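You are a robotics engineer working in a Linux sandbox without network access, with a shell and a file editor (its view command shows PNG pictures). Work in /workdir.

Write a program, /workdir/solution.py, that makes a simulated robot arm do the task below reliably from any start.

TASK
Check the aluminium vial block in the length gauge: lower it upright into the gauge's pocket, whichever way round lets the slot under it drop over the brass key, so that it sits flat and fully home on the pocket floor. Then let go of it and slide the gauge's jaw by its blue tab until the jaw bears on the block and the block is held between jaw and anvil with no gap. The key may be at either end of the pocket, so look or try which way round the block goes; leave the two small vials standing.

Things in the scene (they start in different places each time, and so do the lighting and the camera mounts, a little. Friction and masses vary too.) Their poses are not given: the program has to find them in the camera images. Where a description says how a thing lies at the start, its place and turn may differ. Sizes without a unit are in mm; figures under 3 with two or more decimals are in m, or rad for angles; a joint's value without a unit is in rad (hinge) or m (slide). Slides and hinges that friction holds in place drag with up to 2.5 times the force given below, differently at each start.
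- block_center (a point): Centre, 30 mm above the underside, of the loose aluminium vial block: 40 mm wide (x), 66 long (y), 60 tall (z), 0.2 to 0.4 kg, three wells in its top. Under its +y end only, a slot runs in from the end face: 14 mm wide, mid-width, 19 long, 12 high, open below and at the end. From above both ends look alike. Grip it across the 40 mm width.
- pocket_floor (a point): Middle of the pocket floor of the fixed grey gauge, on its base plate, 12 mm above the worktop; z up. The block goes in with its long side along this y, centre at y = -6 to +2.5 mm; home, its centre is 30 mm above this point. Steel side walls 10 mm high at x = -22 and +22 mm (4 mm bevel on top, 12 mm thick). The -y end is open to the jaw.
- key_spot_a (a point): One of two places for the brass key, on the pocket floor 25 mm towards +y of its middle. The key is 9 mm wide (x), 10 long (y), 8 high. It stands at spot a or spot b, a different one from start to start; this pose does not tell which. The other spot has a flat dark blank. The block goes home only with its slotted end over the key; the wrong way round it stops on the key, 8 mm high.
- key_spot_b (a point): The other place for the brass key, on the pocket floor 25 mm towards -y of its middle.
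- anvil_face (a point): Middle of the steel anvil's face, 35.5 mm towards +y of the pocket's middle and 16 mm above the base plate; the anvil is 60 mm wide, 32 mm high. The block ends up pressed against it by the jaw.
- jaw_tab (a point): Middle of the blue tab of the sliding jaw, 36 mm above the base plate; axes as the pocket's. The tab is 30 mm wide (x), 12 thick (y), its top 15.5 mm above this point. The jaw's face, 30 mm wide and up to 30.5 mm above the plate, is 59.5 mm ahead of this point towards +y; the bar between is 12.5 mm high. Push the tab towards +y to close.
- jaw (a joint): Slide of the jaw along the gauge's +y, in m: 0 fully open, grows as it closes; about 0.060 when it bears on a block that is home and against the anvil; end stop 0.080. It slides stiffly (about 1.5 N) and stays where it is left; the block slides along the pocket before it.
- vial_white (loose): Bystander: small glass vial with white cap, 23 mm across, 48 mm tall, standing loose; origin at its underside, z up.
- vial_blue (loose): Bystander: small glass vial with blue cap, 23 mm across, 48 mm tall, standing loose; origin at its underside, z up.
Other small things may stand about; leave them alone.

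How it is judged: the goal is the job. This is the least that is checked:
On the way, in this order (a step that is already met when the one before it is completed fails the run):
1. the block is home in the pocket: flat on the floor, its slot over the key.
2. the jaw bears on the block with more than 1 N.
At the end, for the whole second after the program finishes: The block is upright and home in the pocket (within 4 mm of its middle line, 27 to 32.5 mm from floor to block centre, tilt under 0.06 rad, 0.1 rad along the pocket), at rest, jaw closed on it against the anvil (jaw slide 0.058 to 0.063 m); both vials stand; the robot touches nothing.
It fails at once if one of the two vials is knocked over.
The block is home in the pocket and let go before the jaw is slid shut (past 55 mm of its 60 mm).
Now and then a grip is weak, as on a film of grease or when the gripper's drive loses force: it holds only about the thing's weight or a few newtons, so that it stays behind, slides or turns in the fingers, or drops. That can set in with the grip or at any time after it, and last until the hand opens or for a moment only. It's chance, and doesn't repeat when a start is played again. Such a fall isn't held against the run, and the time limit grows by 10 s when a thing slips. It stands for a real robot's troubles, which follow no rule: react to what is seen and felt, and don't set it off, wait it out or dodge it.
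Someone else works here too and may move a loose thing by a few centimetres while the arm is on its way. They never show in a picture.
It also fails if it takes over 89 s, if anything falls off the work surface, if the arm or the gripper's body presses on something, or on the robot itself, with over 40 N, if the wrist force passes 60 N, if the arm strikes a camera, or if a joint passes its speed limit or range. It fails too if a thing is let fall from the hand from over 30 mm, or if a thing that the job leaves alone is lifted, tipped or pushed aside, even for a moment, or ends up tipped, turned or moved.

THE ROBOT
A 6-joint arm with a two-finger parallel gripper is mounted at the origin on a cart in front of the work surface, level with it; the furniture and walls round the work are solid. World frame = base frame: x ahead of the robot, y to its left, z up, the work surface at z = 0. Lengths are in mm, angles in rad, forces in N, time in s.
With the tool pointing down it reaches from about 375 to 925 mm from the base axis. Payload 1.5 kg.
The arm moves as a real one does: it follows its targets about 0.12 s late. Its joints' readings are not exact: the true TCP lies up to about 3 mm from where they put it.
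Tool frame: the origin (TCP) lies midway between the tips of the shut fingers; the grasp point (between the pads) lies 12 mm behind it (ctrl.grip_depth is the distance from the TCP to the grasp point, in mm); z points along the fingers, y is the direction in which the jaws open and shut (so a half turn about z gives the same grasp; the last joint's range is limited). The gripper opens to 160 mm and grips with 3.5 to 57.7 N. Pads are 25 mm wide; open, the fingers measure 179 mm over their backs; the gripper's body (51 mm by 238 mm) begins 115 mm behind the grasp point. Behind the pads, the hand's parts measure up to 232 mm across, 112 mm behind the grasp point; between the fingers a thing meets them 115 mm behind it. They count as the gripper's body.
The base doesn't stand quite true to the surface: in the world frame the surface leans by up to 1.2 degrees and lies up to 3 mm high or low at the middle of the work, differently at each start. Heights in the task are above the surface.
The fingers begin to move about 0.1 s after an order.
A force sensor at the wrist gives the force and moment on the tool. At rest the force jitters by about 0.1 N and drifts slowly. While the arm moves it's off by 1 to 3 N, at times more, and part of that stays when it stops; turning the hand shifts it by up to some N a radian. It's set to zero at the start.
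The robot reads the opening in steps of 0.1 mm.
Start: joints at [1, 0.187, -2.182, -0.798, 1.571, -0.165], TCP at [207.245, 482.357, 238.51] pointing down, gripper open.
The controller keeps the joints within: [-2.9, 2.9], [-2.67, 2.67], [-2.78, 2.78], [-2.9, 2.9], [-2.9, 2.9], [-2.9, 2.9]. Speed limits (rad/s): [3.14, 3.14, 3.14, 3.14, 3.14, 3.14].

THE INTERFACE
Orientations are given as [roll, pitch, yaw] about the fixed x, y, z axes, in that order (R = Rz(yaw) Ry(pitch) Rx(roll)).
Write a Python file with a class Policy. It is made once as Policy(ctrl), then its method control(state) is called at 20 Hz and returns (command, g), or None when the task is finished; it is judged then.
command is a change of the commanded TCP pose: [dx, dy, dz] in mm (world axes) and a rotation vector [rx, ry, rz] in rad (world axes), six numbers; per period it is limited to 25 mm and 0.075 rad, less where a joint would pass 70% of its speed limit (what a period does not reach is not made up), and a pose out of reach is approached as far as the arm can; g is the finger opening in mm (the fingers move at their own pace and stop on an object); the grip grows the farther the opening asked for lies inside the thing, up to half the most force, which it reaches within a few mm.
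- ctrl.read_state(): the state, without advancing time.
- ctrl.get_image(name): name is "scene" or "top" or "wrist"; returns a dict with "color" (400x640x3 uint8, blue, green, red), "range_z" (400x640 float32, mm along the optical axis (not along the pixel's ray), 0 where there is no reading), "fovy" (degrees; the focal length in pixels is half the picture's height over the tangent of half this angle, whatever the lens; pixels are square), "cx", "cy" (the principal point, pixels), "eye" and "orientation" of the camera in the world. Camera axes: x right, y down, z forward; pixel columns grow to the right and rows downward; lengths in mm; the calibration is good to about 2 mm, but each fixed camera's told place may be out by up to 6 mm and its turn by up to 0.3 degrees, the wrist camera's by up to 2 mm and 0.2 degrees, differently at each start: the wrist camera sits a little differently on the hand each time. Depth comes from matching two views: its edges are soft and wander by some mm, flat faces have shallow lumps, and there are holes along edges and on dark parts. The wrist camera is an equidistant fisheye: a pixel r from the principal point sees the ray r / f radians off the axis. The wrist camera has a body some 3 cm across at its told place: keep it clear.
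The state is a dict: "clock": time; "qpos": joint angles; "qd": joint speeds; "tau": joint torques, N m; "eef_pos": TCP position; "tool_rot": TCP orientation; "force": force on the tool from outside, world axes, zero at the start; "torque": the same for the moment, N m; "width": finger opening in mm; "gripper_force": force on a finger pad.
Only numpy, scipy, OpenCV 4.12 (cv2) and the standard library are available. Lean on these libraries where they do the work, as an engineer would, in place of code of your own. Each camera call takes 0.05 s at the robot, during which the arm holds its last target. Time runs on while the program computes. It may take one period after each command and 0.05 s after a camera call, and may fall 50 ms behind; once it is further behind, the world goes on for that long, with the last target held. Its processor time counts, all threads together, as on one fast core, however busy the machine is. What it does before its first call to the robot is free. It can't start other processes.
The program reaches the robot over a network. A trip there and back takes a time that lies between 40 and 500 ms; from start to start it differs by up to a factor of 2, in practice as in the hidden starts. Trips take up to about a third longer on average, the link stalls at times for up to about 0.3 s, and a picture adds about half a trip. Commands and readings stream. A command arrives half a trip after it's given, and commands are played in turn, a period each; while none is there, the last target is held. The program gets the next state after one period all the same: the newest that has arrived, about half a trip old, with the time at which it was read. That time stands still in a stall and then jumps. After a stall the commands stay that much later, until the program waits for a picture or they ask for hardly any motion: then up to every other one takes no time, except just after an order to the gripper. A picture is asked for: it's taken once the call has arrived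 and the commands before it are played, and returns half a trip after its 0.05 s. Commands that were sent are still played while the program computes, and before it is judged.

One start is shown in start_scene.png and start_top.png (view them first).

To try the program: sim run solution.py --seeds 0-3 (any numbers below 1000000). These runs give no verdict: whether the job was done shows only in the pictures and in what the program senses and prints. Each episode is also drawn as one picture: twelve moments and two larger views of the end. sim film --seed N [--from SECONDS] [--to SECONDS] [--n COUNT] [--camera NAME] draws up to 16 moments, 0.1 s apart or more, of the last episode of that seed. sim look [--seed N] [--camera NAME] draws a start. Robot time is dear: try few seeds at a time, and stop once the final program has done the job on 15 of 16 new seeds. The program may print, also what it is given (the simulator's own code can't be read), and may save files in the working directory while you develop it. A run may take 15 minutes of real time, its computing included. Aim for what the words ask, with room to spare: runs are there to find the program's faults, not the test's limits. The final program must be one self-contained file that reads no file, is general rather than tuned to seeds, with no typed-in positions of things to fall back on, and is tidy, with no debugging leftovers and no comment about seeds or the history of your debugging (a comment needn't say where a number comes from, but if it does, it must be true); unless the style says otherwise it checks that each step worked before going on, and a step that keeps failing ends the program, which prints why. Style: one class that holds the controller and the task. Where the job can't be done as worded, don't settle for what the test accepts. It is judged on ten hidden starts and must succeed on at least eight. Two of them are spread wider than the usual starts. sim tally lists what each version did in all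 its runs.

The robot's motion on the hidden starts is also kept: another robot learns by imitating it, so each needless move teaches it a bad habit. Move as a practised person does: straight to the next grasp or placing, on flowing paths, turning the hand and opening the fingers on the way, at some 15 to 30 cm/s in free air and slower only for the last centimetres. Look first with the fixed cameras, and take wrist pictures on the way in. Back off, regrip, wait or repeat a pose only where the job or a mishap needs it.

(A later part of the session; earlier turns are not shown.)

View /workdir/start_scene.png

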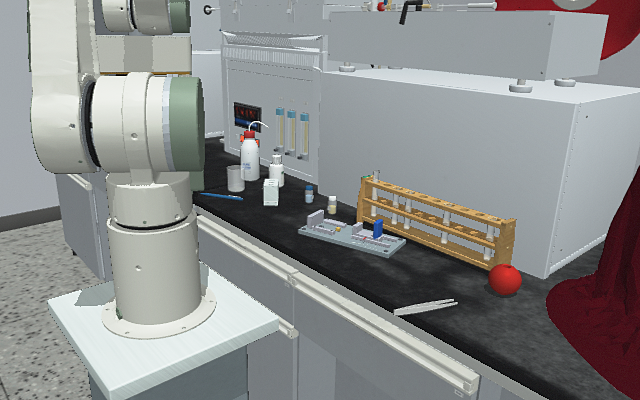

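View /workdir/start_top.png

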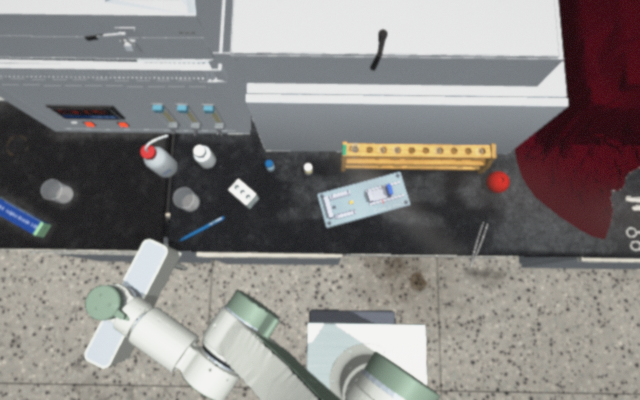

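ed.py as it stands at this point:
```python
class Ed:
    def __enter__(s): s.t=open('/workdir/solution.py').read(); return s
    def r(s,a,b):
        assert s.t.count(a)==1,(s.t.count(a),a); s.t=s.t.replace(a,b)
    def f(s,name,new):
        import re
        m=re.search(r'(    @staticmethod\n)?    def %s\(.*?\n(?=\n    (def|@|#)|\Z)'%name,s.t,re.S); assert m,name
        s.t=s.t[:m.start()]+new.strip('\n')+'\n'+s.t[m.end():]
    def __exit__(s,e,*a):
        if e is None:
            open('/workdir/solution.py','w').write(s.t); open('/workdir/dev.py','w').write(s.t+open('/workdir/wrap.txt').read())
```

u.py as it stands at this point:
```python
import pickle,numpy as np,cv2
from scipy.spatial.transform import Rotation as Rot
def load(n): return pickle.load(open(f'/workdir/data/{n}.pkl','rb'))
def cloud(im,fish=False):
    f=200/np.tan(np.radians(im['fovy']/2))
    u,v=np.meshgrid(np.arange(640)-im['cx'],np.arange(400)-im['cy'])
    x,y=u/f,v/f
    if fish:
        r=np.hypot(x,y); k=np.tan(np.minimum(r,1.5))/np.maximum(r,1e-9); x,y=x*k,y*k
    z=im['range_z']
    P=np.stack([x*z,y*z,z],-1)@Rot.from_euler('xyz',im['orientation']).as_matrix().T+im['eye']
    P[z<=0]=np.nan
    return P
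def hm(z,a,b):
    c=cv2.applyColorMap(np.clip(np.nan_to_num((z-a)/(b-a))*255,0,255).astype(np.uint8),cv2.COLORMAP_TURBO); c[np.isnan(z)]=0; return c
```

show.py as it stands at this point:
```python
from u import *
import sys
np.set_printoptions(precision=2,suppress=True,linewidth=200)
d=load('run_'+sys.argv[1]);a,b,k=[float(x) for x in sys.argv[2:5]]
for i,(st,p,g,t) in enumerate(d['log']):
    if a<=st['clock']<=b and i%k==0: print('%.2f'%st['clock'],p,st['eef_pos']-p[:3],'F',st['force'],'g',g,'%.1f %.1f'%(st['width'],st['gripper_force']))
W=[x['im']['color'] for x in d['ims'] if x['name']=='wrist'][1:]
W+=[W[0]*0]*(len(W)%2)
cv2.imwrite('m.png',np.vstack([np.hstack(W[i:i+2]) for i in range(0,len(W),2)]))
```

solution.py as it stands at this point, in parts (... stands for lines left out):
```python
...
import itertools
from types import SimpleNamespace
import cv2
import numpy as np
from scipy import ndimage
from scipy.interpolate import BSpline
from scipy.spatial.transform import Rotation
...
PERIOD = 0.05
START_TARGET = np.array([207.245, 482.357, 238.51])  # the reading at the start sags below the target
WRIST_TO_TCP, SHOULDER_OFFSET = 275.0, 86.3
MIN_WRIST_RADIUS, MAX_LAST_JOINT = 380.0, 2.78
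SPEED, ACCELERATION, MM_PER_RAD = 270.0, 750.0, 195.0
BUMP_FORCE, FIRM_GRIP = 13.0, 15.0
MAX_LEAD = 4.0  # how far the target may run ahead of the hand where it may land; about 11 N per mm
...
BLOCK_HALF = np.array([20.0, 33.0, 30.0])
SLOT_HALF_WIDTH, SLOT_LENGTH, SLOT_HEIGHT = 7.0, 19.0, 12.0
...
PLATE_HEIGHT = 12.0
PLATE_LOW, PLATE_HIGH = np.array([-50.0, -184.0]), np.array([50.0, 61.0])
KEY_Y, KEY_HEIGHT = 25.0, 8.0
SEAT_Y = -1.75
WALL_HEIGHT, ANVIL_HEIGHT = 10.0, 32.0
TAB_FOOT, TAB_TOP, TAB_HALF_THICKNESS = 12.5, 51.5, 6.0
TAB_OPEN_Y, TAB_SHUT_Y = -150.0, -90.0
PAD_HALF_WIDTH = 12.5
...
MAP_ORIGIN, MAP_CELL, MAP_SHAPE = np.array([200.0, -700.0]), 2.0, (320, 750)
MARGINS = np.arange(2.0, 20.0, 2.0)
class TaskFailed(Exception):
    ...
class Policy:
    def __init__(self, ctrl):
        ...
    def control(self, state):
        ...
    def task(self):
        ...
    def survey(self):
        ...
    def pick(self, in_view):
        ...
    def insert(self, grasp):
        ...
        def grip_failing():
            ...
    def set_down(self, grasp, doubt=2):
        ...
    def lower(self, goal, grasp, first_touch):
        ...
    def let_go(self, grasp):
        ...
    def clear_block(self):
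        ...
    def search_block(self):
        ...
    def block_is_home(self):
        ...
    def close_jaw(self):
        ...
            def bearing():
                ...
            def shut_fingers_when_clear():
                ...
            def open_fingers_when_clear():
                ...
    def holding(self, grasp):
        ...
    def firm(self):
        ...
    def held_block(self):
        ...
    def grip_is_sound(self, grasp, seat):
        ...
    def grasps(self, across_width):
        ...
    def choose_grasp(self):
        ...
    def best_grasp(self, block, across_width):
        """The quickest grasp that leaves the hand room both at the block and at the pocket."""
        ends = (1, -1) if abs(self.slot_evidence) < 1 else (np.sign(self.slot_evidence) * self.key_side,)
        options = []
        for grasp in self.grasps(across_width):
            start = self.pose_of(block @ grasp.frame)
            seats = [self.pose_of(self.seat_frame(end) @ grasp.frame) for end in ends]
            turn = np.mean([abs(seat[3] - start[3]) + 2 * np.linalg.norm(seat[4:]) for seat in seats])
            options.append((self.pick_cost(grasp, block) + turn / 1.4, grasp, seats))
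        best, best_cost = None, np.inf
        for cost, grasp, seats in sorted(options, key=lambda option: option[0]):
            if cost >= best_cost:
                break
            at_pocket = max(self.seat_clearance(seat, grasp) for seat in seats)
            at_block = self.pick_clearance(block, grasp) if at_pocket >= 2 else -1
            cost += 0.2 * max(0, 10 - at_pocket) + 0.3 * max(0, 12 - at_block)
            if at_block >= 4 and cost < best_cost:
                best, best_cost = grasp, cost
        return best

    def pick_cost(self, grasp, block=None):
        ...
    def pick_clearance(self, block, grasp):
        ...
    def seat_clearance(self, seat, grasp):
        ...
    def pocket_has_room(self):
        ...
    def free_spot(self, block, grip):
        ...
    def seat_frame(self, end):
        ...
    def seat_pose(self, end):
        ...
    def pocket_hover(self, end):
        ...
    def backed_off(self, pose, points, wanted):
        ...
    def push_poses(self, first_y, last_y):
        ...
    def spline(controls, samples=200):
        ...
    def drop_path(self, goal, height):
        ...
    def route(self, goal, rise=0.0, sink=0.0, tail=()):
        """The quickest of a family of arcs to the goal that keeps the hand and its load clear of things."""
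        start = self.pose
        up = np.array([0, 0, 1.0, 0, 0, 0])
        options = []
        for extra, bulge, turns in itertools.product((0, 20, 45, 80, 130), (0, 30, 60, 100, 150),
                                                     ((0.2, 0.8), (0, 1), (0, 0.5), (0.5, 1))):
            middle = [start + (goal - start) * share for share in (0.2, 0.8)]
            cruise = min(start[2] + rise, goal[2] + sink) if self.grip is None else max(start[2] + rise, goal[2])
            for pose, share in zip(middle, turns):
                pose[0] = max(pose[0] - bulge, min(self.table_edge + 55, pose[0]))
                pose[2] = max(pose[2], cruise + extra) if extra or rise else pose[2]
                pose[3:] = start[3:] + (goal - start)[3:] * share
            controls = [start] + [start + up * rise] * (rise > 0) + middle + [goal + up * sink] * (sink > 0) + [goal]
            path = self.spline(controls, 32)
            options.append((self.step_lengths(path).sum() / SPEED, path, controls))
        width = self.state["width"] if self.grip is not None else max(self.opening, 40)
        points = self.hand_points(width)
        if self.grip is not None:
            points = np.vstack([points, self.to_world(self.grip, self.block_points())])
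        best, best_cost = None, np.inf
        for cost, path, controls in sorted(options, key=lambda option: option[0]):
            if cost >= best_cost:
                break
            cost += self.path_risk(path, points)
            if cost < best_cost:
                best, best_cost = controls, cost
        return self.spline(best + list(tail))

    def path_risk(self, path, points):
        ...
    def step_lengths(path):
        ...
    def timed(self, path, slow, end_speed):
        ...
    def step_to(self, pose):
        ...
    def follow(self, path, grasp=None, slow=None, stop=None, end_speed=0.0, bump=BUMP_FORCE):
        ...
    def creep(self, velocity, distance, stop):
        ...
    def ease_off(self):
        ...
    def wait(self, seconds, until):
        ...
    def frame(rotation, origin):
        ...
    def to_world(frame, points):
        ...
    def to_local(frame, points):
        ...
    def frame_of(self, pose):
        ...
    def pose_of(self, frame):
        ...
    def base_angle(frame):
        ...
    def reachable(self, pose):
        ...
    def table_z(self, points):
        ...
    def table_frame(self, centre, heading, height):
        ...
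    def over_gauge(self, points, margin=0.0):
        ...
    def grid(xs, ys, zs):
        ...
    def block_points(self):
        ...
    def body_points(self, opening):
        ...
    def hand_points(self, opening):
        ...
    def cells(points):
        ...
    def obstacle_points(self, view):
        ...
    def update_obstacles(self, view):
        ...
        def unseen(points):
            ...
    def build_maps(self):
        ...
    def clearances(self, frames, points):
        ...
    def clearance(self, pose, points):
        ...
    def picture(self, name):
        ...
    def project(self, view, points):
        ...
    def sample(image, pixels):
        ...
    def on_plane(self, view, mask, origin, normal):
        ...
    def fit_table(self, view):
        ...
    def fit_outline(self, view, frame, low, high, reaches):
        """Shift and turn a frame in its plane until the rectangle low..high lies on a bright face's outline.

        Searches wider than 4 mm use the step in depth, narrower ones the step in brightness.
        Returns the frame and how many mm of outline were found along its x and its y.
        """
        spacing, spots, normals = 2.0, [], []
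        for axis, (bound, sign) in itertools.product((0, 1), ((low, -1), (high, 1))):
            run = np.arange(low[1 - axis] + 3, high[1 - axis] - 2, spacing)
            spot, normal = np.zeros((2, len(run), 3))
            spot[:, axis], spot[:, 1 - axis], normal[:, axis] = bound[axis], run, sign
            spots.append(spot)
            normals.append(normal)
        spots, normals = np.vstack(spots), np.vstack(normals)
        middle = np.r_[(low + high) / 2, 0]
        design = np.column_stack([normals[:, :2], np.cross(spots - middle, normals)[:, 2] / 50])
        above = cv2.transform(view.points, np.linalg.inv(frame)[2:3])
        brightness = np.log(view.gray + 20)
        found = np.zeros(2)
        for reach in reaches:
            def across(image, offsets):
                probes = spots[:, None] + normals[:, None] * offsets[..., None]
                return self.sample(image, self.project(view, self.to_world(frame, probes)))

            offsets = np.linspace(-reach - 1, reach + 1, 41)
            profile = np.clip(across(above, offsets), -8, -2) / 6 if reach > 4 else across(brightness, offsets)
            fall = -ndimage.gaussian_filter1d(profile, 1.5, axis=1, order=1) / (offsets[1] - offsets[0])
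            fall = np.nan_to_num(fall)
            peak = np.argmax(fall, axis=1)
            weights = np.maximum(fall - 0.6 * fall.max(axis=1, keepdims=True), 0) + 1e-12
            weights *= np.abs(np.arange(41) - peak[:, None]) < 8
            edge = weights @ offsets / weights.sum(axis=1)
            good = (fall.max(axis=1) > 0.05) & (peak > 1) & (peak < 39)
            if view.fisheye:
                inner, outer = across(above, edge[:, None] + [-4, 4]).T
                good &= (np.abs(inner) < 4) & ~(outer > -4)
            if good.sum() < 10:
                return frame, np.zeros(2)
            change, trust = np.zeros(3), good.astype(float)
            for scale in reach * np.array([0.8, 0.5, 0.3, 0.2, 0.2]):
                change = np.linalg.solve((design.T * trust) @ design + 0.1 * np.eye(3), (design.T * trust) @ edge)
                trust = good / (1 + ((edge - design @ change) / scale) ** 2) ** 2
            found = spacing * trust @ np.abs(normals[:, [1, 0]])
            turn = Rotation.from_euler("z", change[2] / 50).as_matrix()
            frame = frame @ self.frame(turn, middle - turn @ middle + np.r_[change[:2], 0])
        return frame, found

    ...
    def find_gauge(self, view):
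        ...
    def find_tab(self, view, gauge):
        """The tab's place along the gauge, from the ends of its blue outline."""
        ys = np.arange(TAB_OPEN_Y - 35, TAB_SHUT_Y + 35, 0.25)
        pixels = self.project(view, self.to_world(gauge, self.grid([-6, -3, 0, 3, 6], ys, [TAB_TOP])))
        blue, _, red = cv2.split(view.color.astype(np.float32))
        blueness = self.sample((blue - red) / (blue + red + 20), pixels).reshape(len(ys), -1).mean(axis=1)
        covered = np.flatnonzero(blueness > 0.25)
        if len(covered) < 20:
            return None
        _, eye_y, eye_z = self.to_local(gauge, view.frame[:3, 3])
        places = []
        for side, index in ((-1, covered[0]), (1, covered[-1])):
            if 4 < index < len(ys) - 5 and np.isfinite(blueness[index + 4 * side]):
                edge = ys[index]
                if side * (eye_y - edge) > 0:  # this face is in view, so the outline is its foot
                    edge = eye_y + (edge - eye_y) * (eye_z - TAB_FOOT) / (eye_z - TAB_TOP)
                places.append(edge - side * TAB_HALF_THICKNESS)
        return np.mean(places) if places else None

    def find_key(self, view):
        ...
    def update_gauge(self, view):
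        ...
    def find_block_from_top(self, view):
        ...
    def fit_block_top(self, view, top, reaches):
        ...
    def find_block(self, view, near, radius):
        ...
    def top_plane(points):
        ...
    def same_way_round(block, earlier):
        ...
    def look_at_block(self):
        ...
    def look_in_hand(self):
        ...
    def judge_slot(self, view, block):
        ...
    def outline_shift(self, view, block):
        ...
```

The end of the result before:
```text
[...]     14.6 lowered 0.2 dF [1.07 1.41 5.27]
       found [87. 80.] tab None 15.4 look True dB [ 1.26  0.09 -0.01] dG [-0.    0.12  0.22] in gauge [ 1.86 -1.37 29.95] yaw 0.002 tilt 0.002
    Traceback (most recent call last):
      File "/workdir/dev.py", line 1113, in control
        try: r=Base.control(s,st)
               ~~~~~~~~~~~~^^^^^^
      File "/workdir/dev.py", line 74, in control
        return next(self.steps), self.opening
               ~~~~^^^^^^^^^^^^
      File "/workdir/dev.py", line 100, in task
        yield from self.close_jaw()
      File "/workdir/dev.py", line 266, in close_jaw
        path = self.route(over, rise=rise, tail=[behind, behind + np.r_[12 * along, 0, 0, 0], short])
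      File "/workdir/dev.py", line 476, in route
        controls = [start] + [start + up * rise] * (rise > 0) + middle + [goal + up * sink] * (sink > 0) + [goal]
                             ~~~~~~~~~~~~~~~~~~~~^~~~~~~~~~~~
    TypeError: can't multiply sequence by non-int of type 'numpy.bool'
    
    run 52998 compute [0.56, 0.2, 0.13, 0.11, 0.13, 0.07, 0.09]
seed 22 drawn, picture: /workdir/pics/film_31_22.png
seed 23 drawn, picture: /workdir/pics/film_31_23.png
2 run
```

```bash
cd /workdir; python3 - <<'E'
from ed import Ed
with Ed() as e:
    e.r("[start + up * rise] * (rise > 0) + middle + [goal + up * sink] * (sink > 0) + [goal]","lift + middle + land + [goal]")
    e.r("        options = []\n        for extra,","        lift = [start + up * rise] if rise else []\n        land = [goal + up * sink] if sink else []\n        options = []\n        for extra,")
E
wc solution.py; cat > rep.py <<'E'
from u import *
import sys,importlib
import solution as S
np.set_printoptions(precision=2,suppress=True,linewidth=200)
class C:
    grip_depth=11.5
    def get_image(s,n): return s.x['im']
    def read_state(s): return s.x['st']
def views(run,mod=S):
    d=load('run_%s'%run);c=C();p=mod.Policy(c)
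    for k,x in enumerate(d['ims']):
        c.x=x;p.state=x['st'];p.gauge,p.block,p.grip,p.table,p.opening,p.pose=x['gauge'],x['block'],x['grip'],x['table'],x['opening'],x['pose']
        v=p.picture(x['name'])
        if x['name']=='top':
            p.fit_table(v);p.gauge=p.find_gauge(v);p.block=p.find_block_from_top(v);p.top_points=p.obstacle_points(v);p.build_maps()
        yield k,x['name'],p,v
E
cat > t6.py <<'E'
from rep import *
src=open('solution.py').read().replace("        return np.mean(places) if","        self.dbg=(np.round(places,1),round(eye_y))\n        return np.mean(places) if").replace("            found = spacing","            self.pts=(self.project(view,self.to_world(frame,spots+normals*edge[:,None])),good,trust)\n            found = spacing")
import types;M=types.ModuleType('m');exec(src,M.__dict__)
T=[]
for r in (15007,49322,50897,52998,0):
    for k,n,p,v in views(r,M):
        if n=='scene' or k==2: continue
        if n=='wrist':p.update_gauge(v)
        p.dbg=None;p.find_tab(v,p.gauge);print(r,k,n,p.dbg)
        if p.grip is not None:
            I=cv2.resize(v.color,None,fx=2,fy=2,interpolation=cv2.INTER_CUBIC)
            for q,g,t in zip(*p.pts):
                if np.isfinite(q).all():cv2.circle(I,tuple((q*2+.5).astype(int)),1,(0,255,0) if t>.4 else (0,255,255) if g else (0,0,255),-1)
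            T.append(I[:680,440:900])
cv2.imwrite('m.png',np.vstack([np.hstack(T[:3]),np.hstack(T[3:6])]))
E
python3 t6.py; cp m.png m2.png; python3 show.py 49322 6.3 9 1
```

View /workdir/m2.png

```text
 1097  6669 59012 solution.py
15007 0 top (array([-138.5, -142.4]), 139)
15007 3 wrist (array([ -97. , -140.7]), 229)
15007 4 wrist (array([-139.8, -141.2]), -74)
15007 5 wrist (array([-140.6]), -76)
49322 0 top (array([-144.8, -149.8]), 80)
49322 3 wrist (array([-144.5, -147. ]), 149)
49322 4 wrist None
49322 5 wrist None
50897 0 top (array([-140.8, -146.6]), 202)
50897 3 wrist (array([-138.8, -141. ]), 187)
50897 4 wrist None
50897 5 wrist None
50897 6 wrist (array([-138.5, -140.6]), 149)
50897 7 wrist (array([-143. , -144.4]), -77)
50897 8 wrist (array([-144.7]), -77)
52998 0 top (array([-149.2, -150.6]), 31)
52998 3 wrist (array([-149.8, -151.4]), 261)
52998 4 wrist None
52998 5 wrist None
52998 6 wrist None
52998 7 wrist None
0 0 top (array([-136. , -141.4]), 41)
0 3 wrist (array([ -92.2, -139.9]), 277)
0 4 wrist (array([-136.5, -139.3]), 184)
0 5 wrist (array([-137. , -138.6]), -73)
0 6 wrist (array([-137.8, -139.6]), -78)
0 7 wrist (array([-88.4, -90.2]), -192)
6.44 [441.86  99.44  69.45   1.75   0.     0.01] [-1.97  0.13  4.03] F [ 0.54  0.14 -2.82] g 30.0 39.9 28.8
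6.51 [442.08  99.71  64.95   1.75   0.     0.01] [-1.94 -0.22  8.5 ] F [ 0.82 -0.21 -2.76] g 30.0 39.9 28.8
6.53 [442.09  99.72  60.95   1.75   0.     0.01] [-1.84 -0.24 12.47] F [ 0.36 -0.19 -2.78] g 30.0 39.9 28.8
6.58 [442.09  99.72  57.49   1.75   0.     0.01] [-1.63 -0.29 15.87] F [ 0.56  0.11 -2.95] g 30.0 39.9 28.8
6.66 [442.09  99.72  54.03   1.75   0.     0.01] [-1.03 -0.41 19.21] F [ 0.08 -0.26 -2.48] g 30.0 39.9 28.8
6.71 [442.09  99.72  50.57   1.75   0.     0.01] [-0.07 -0.24 22.  ] F [ 0.67  0.08 -1.81] g 30.0 39.9 28.8
6.73 [442.09  99.72  47.12   1.75   0.     0.01] [ 0.53 -0.21 24.63] F [ 0.68  0.07 -1.33] g 30.0 39.9 28.8
6.79 [442.09  99.72  43.77   1.75   0.     0.01] [ 1.34 -0.32 24.05] F [ 1.16  0.15 -1.59] g 30.0 39.9 28.8
6.84 [442.09  99.72  41.87   1.75   0.     0.01] [ 0.58 -0.4  21.02] F [ 0.51 -0.33 -3.07] g 30.0 39.9 28.8
6.88 [442.09  99.72  40.87   1.75   0.     0.01] [-0.55 -0.39 17.95] F [ 0.08 -0.01 -3.83] g 30.0 39.9 28.8
6.96 [442.09  99.72  39.87   1.75   0.     0.01] [-0.73 -0.33 14.03] F [ 0.38  0.24 -2.44] g 30.0 39.9 28.8
7.01 [442.09  99.72  38.87   1.75   0.     0.01] [-0.14 -0.32 12.17] F [ 0.91  0.43 -2.19] g 30.0 39.9 28.8
7.05 [442.09  99.72  37.87   1.75   0.     0.01] [-0.03 -0.37 10.47] F [ 0.88  0.43 -2.79] g 30.0 39.9 28.8
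7.08 [442.09  99.72  37.77   1.75   0.     0.01] [-0.08 -0.3   8.32] F [ 0.97  0.27 -3.06] g 30.0 39.9 28.8
7.15 [442.09  99.72  37.67   1.75   0.     0.01] [-0.69 -0.4   4.39] F [ 0.39 -0.15 -3.37] g 30.0 39.9 28.8
7.20 [442.09  99.72  36.67   1.75   0.     0.01] [-0.91 -0.35  3.66] F [ 0.08 -0.05 -3.49] g 30.0 39.9 28.8
7.22 [442.09  99.72  35.9    1.75   0.     0.01] [-0.76 -0.29  4.  ] F [ 0.27  0.1  -3.32] g 30.0 39.9 28.8
7.30 [442.09  99.72  35.2    1.75   0.     0.01] [ 0.09 -0.3   4.  ] F [ 0.9  -0.07 -3.03] g 30.0 39.9 28.8
7.34 [442.09  99.72  34.71   1.75   0.     0.01] [ 0.36 -0.27  4.  ] F [ 0.92 -0.12 -2.84] g 30.0 39.9 28.8
7.38 [442.09  99.72  34.28   1.75   0.     0.01] [ 0.3  -0.26  4.  ] F [ 0.54 -0.12 -3.19] g 30.0 39.9 28.8
7.46 [442.09  99.72  33.88   1.75   0.     0.01] [ 0.27 -0.25  4.  ] F [ 0.27 -0.31 -2.37] g 30.0 39.9 28.8
7.50 [442.09  99.72  33.76   1.75   0.     0.01] [ 0.63 -0.16  4.  ] F [ 0.77  0.17 -1.65] g 30.0 39.9 28.8
7.55 [442.09  99.72  33.1    1.75   0.     0.01] [ 0.68 -0.11  4.  ] F [ 0.67 -0.09 -2.16] g 30.0 39.9 28.8
7.58 [442.09  99.72  32.63   1.75   0.     0.01] [ 0.56 -0.1   4.  ] F [ 0.61  0.31 -2.53] g 30.0 39.9 28.8
7.66 [442.09  99.72  31.63   1.75   0.     0.01] [ 0.11 -0.07  3.52] F [ 0.34  0.45 -2.79] g 30.0 39.9 28.8
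7.69 [442.09  99.72  31.43   1.75   0.     0.01] [ 0.04 -0.06  3.3 ] F [ 0.39 -0.12 -2.72] g 30.0 39.9 28.8
7.73 [442.09  99.72  31.23   1.75   0.     0.01] [ 0.02 -0.04  3.09] F [ 0.44  0.23 -2.59] g 30.0 39.9 28.8
7.81 [442.09  99.72  31.03   1.75   0.     0.01] [ 0.02 -0.03  2.79] F [ 0.51  0.08 -2.62] g 30.0 39.9 28.8
7.83 [442.09  99.72  30.83   1.75   0.     0.01] [ 0.08 -0.02  2.92] F [ 0.58  0.26 -2.29] g 30.0 39.9 28.8
7.91 [442.09  99.72  30.63   1.75   0.     0.01] [ 0.26 -0.    2.43] F [ 0.7  -0.09 -2.64] g 30.0 39.9 28.8
7.95 [442.09  99.72  30.43   1.75   0.     0.01] [0.28 0.02 2.05] F [ 0.66 -0.07 -2.46] g 30.0 39.9 28.8
7.99 [442.09  99.72  30.23   1.75   0.     0.01] [ 0.08 -0.01  1.57] F [ 0.81  0.12 -2.71] g 30.0 39.9 28.8
8.03 [442.09  99.72  30.03   1.75   0.     0.01] [0.22 0.04 1.61] F [ 0.03  0.04 -0.14] g 30.0 39.9 28.8
8.08 [442.64  99.82  31.6    1.75   0.     0.01] [0. 0. 0.] F [-0.22 -0.89  2.43] g 30.0 39.9 28.8
8.16 [442.64  99.82  31.6    1.75   0.     0.01] [ 0.24  0.05 -0.  ] F [-0.34 -0.48  3.9 ] g 60.0 39.9 28.8
8.20 [442.64  99.82  31.6    1.75   0.     0.01] [ 0.41  0.09 -0.01] F [-0.74 -0.52  5.79] g 60.0 39.9 28.9
8.26 [442.64  99.82  31.6    1.75   0.     0.01] [ 0.62  0.11 -0.  ] F [-1.3  -0.27  7.74] g 60.0 39.9 28.9
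8.30 [442.64  99.82  31.6    1.75   0.     0.01] [0.82 0.12 0.  ] F [-1.26 -0.08  9.19] g 60.0 39.9 28.9
8.36 [442.64  99.82  31.6    1.75   0.     0.01] [0.96 0.14 0.01] F [-1.37 -0.09  9.28] g 60.0 39.9 28.9
8.39 [442.64  99.82  31.6    1.75   0.     0.01] [0.96 0.14 0.01] F [-0.08 -0.21  5.34] g 60.0 39.9 28.9
8.45 [442.64  99.82  31.6    1.75   0.     0.01] [ 0.78 -0.05 -0.02] F [ 0.73 -0.12  0.11] g 60.0 41.4 0.0
8.49 [442.64  99.82  31.6    1.75   0.     0.01] [ 0.37  0.07 -0.13] F [ 0.41  0.65 -0.19] g 60.0 46.8 0.0
Traceback (most recent call last):
  File "/workdir/t6.py", line 15, in <module>
    cv2.imwrite('m.png',np.vstack([np.hstack(T[:3]),np.hstack(T[3:6])]))
                        ~~~~~~~~~^^^^^^^^^^^^^^^^^^^^^^^^^^^^^^^^^^^^^^
ValueError: all the input array dimensions except for the concatenation axis must match exactly, but along dimension 1, the array at index 0 has size 1380 and the array at index 1 has size 920
```

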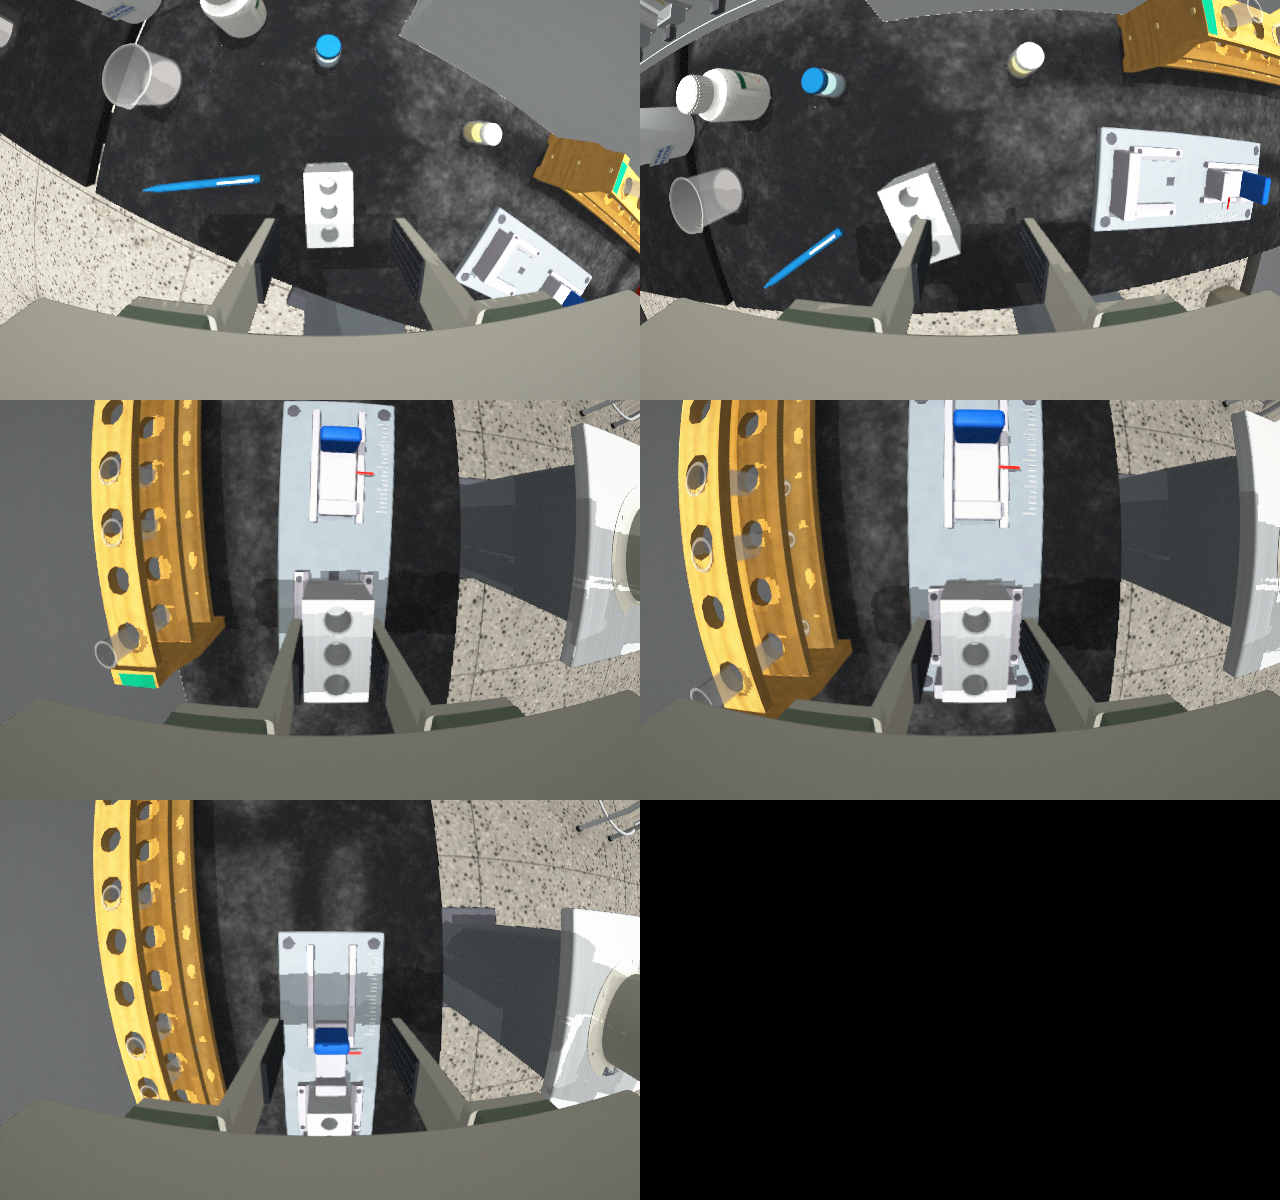

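```bash
cd /workdir; sed -i "s/^cv2.imwrite.*/cv2.imwrite('m.png',np.hstack(T[:4]))/" t6.py; python3 t6.py >/dev/null; wc solution.py; grep -c "    def " solution.py; grep "    def " solution.py | sort | uniq -d
```

View /workdir/m.png

```text
 1097  6669 59012 solution.py
86
```

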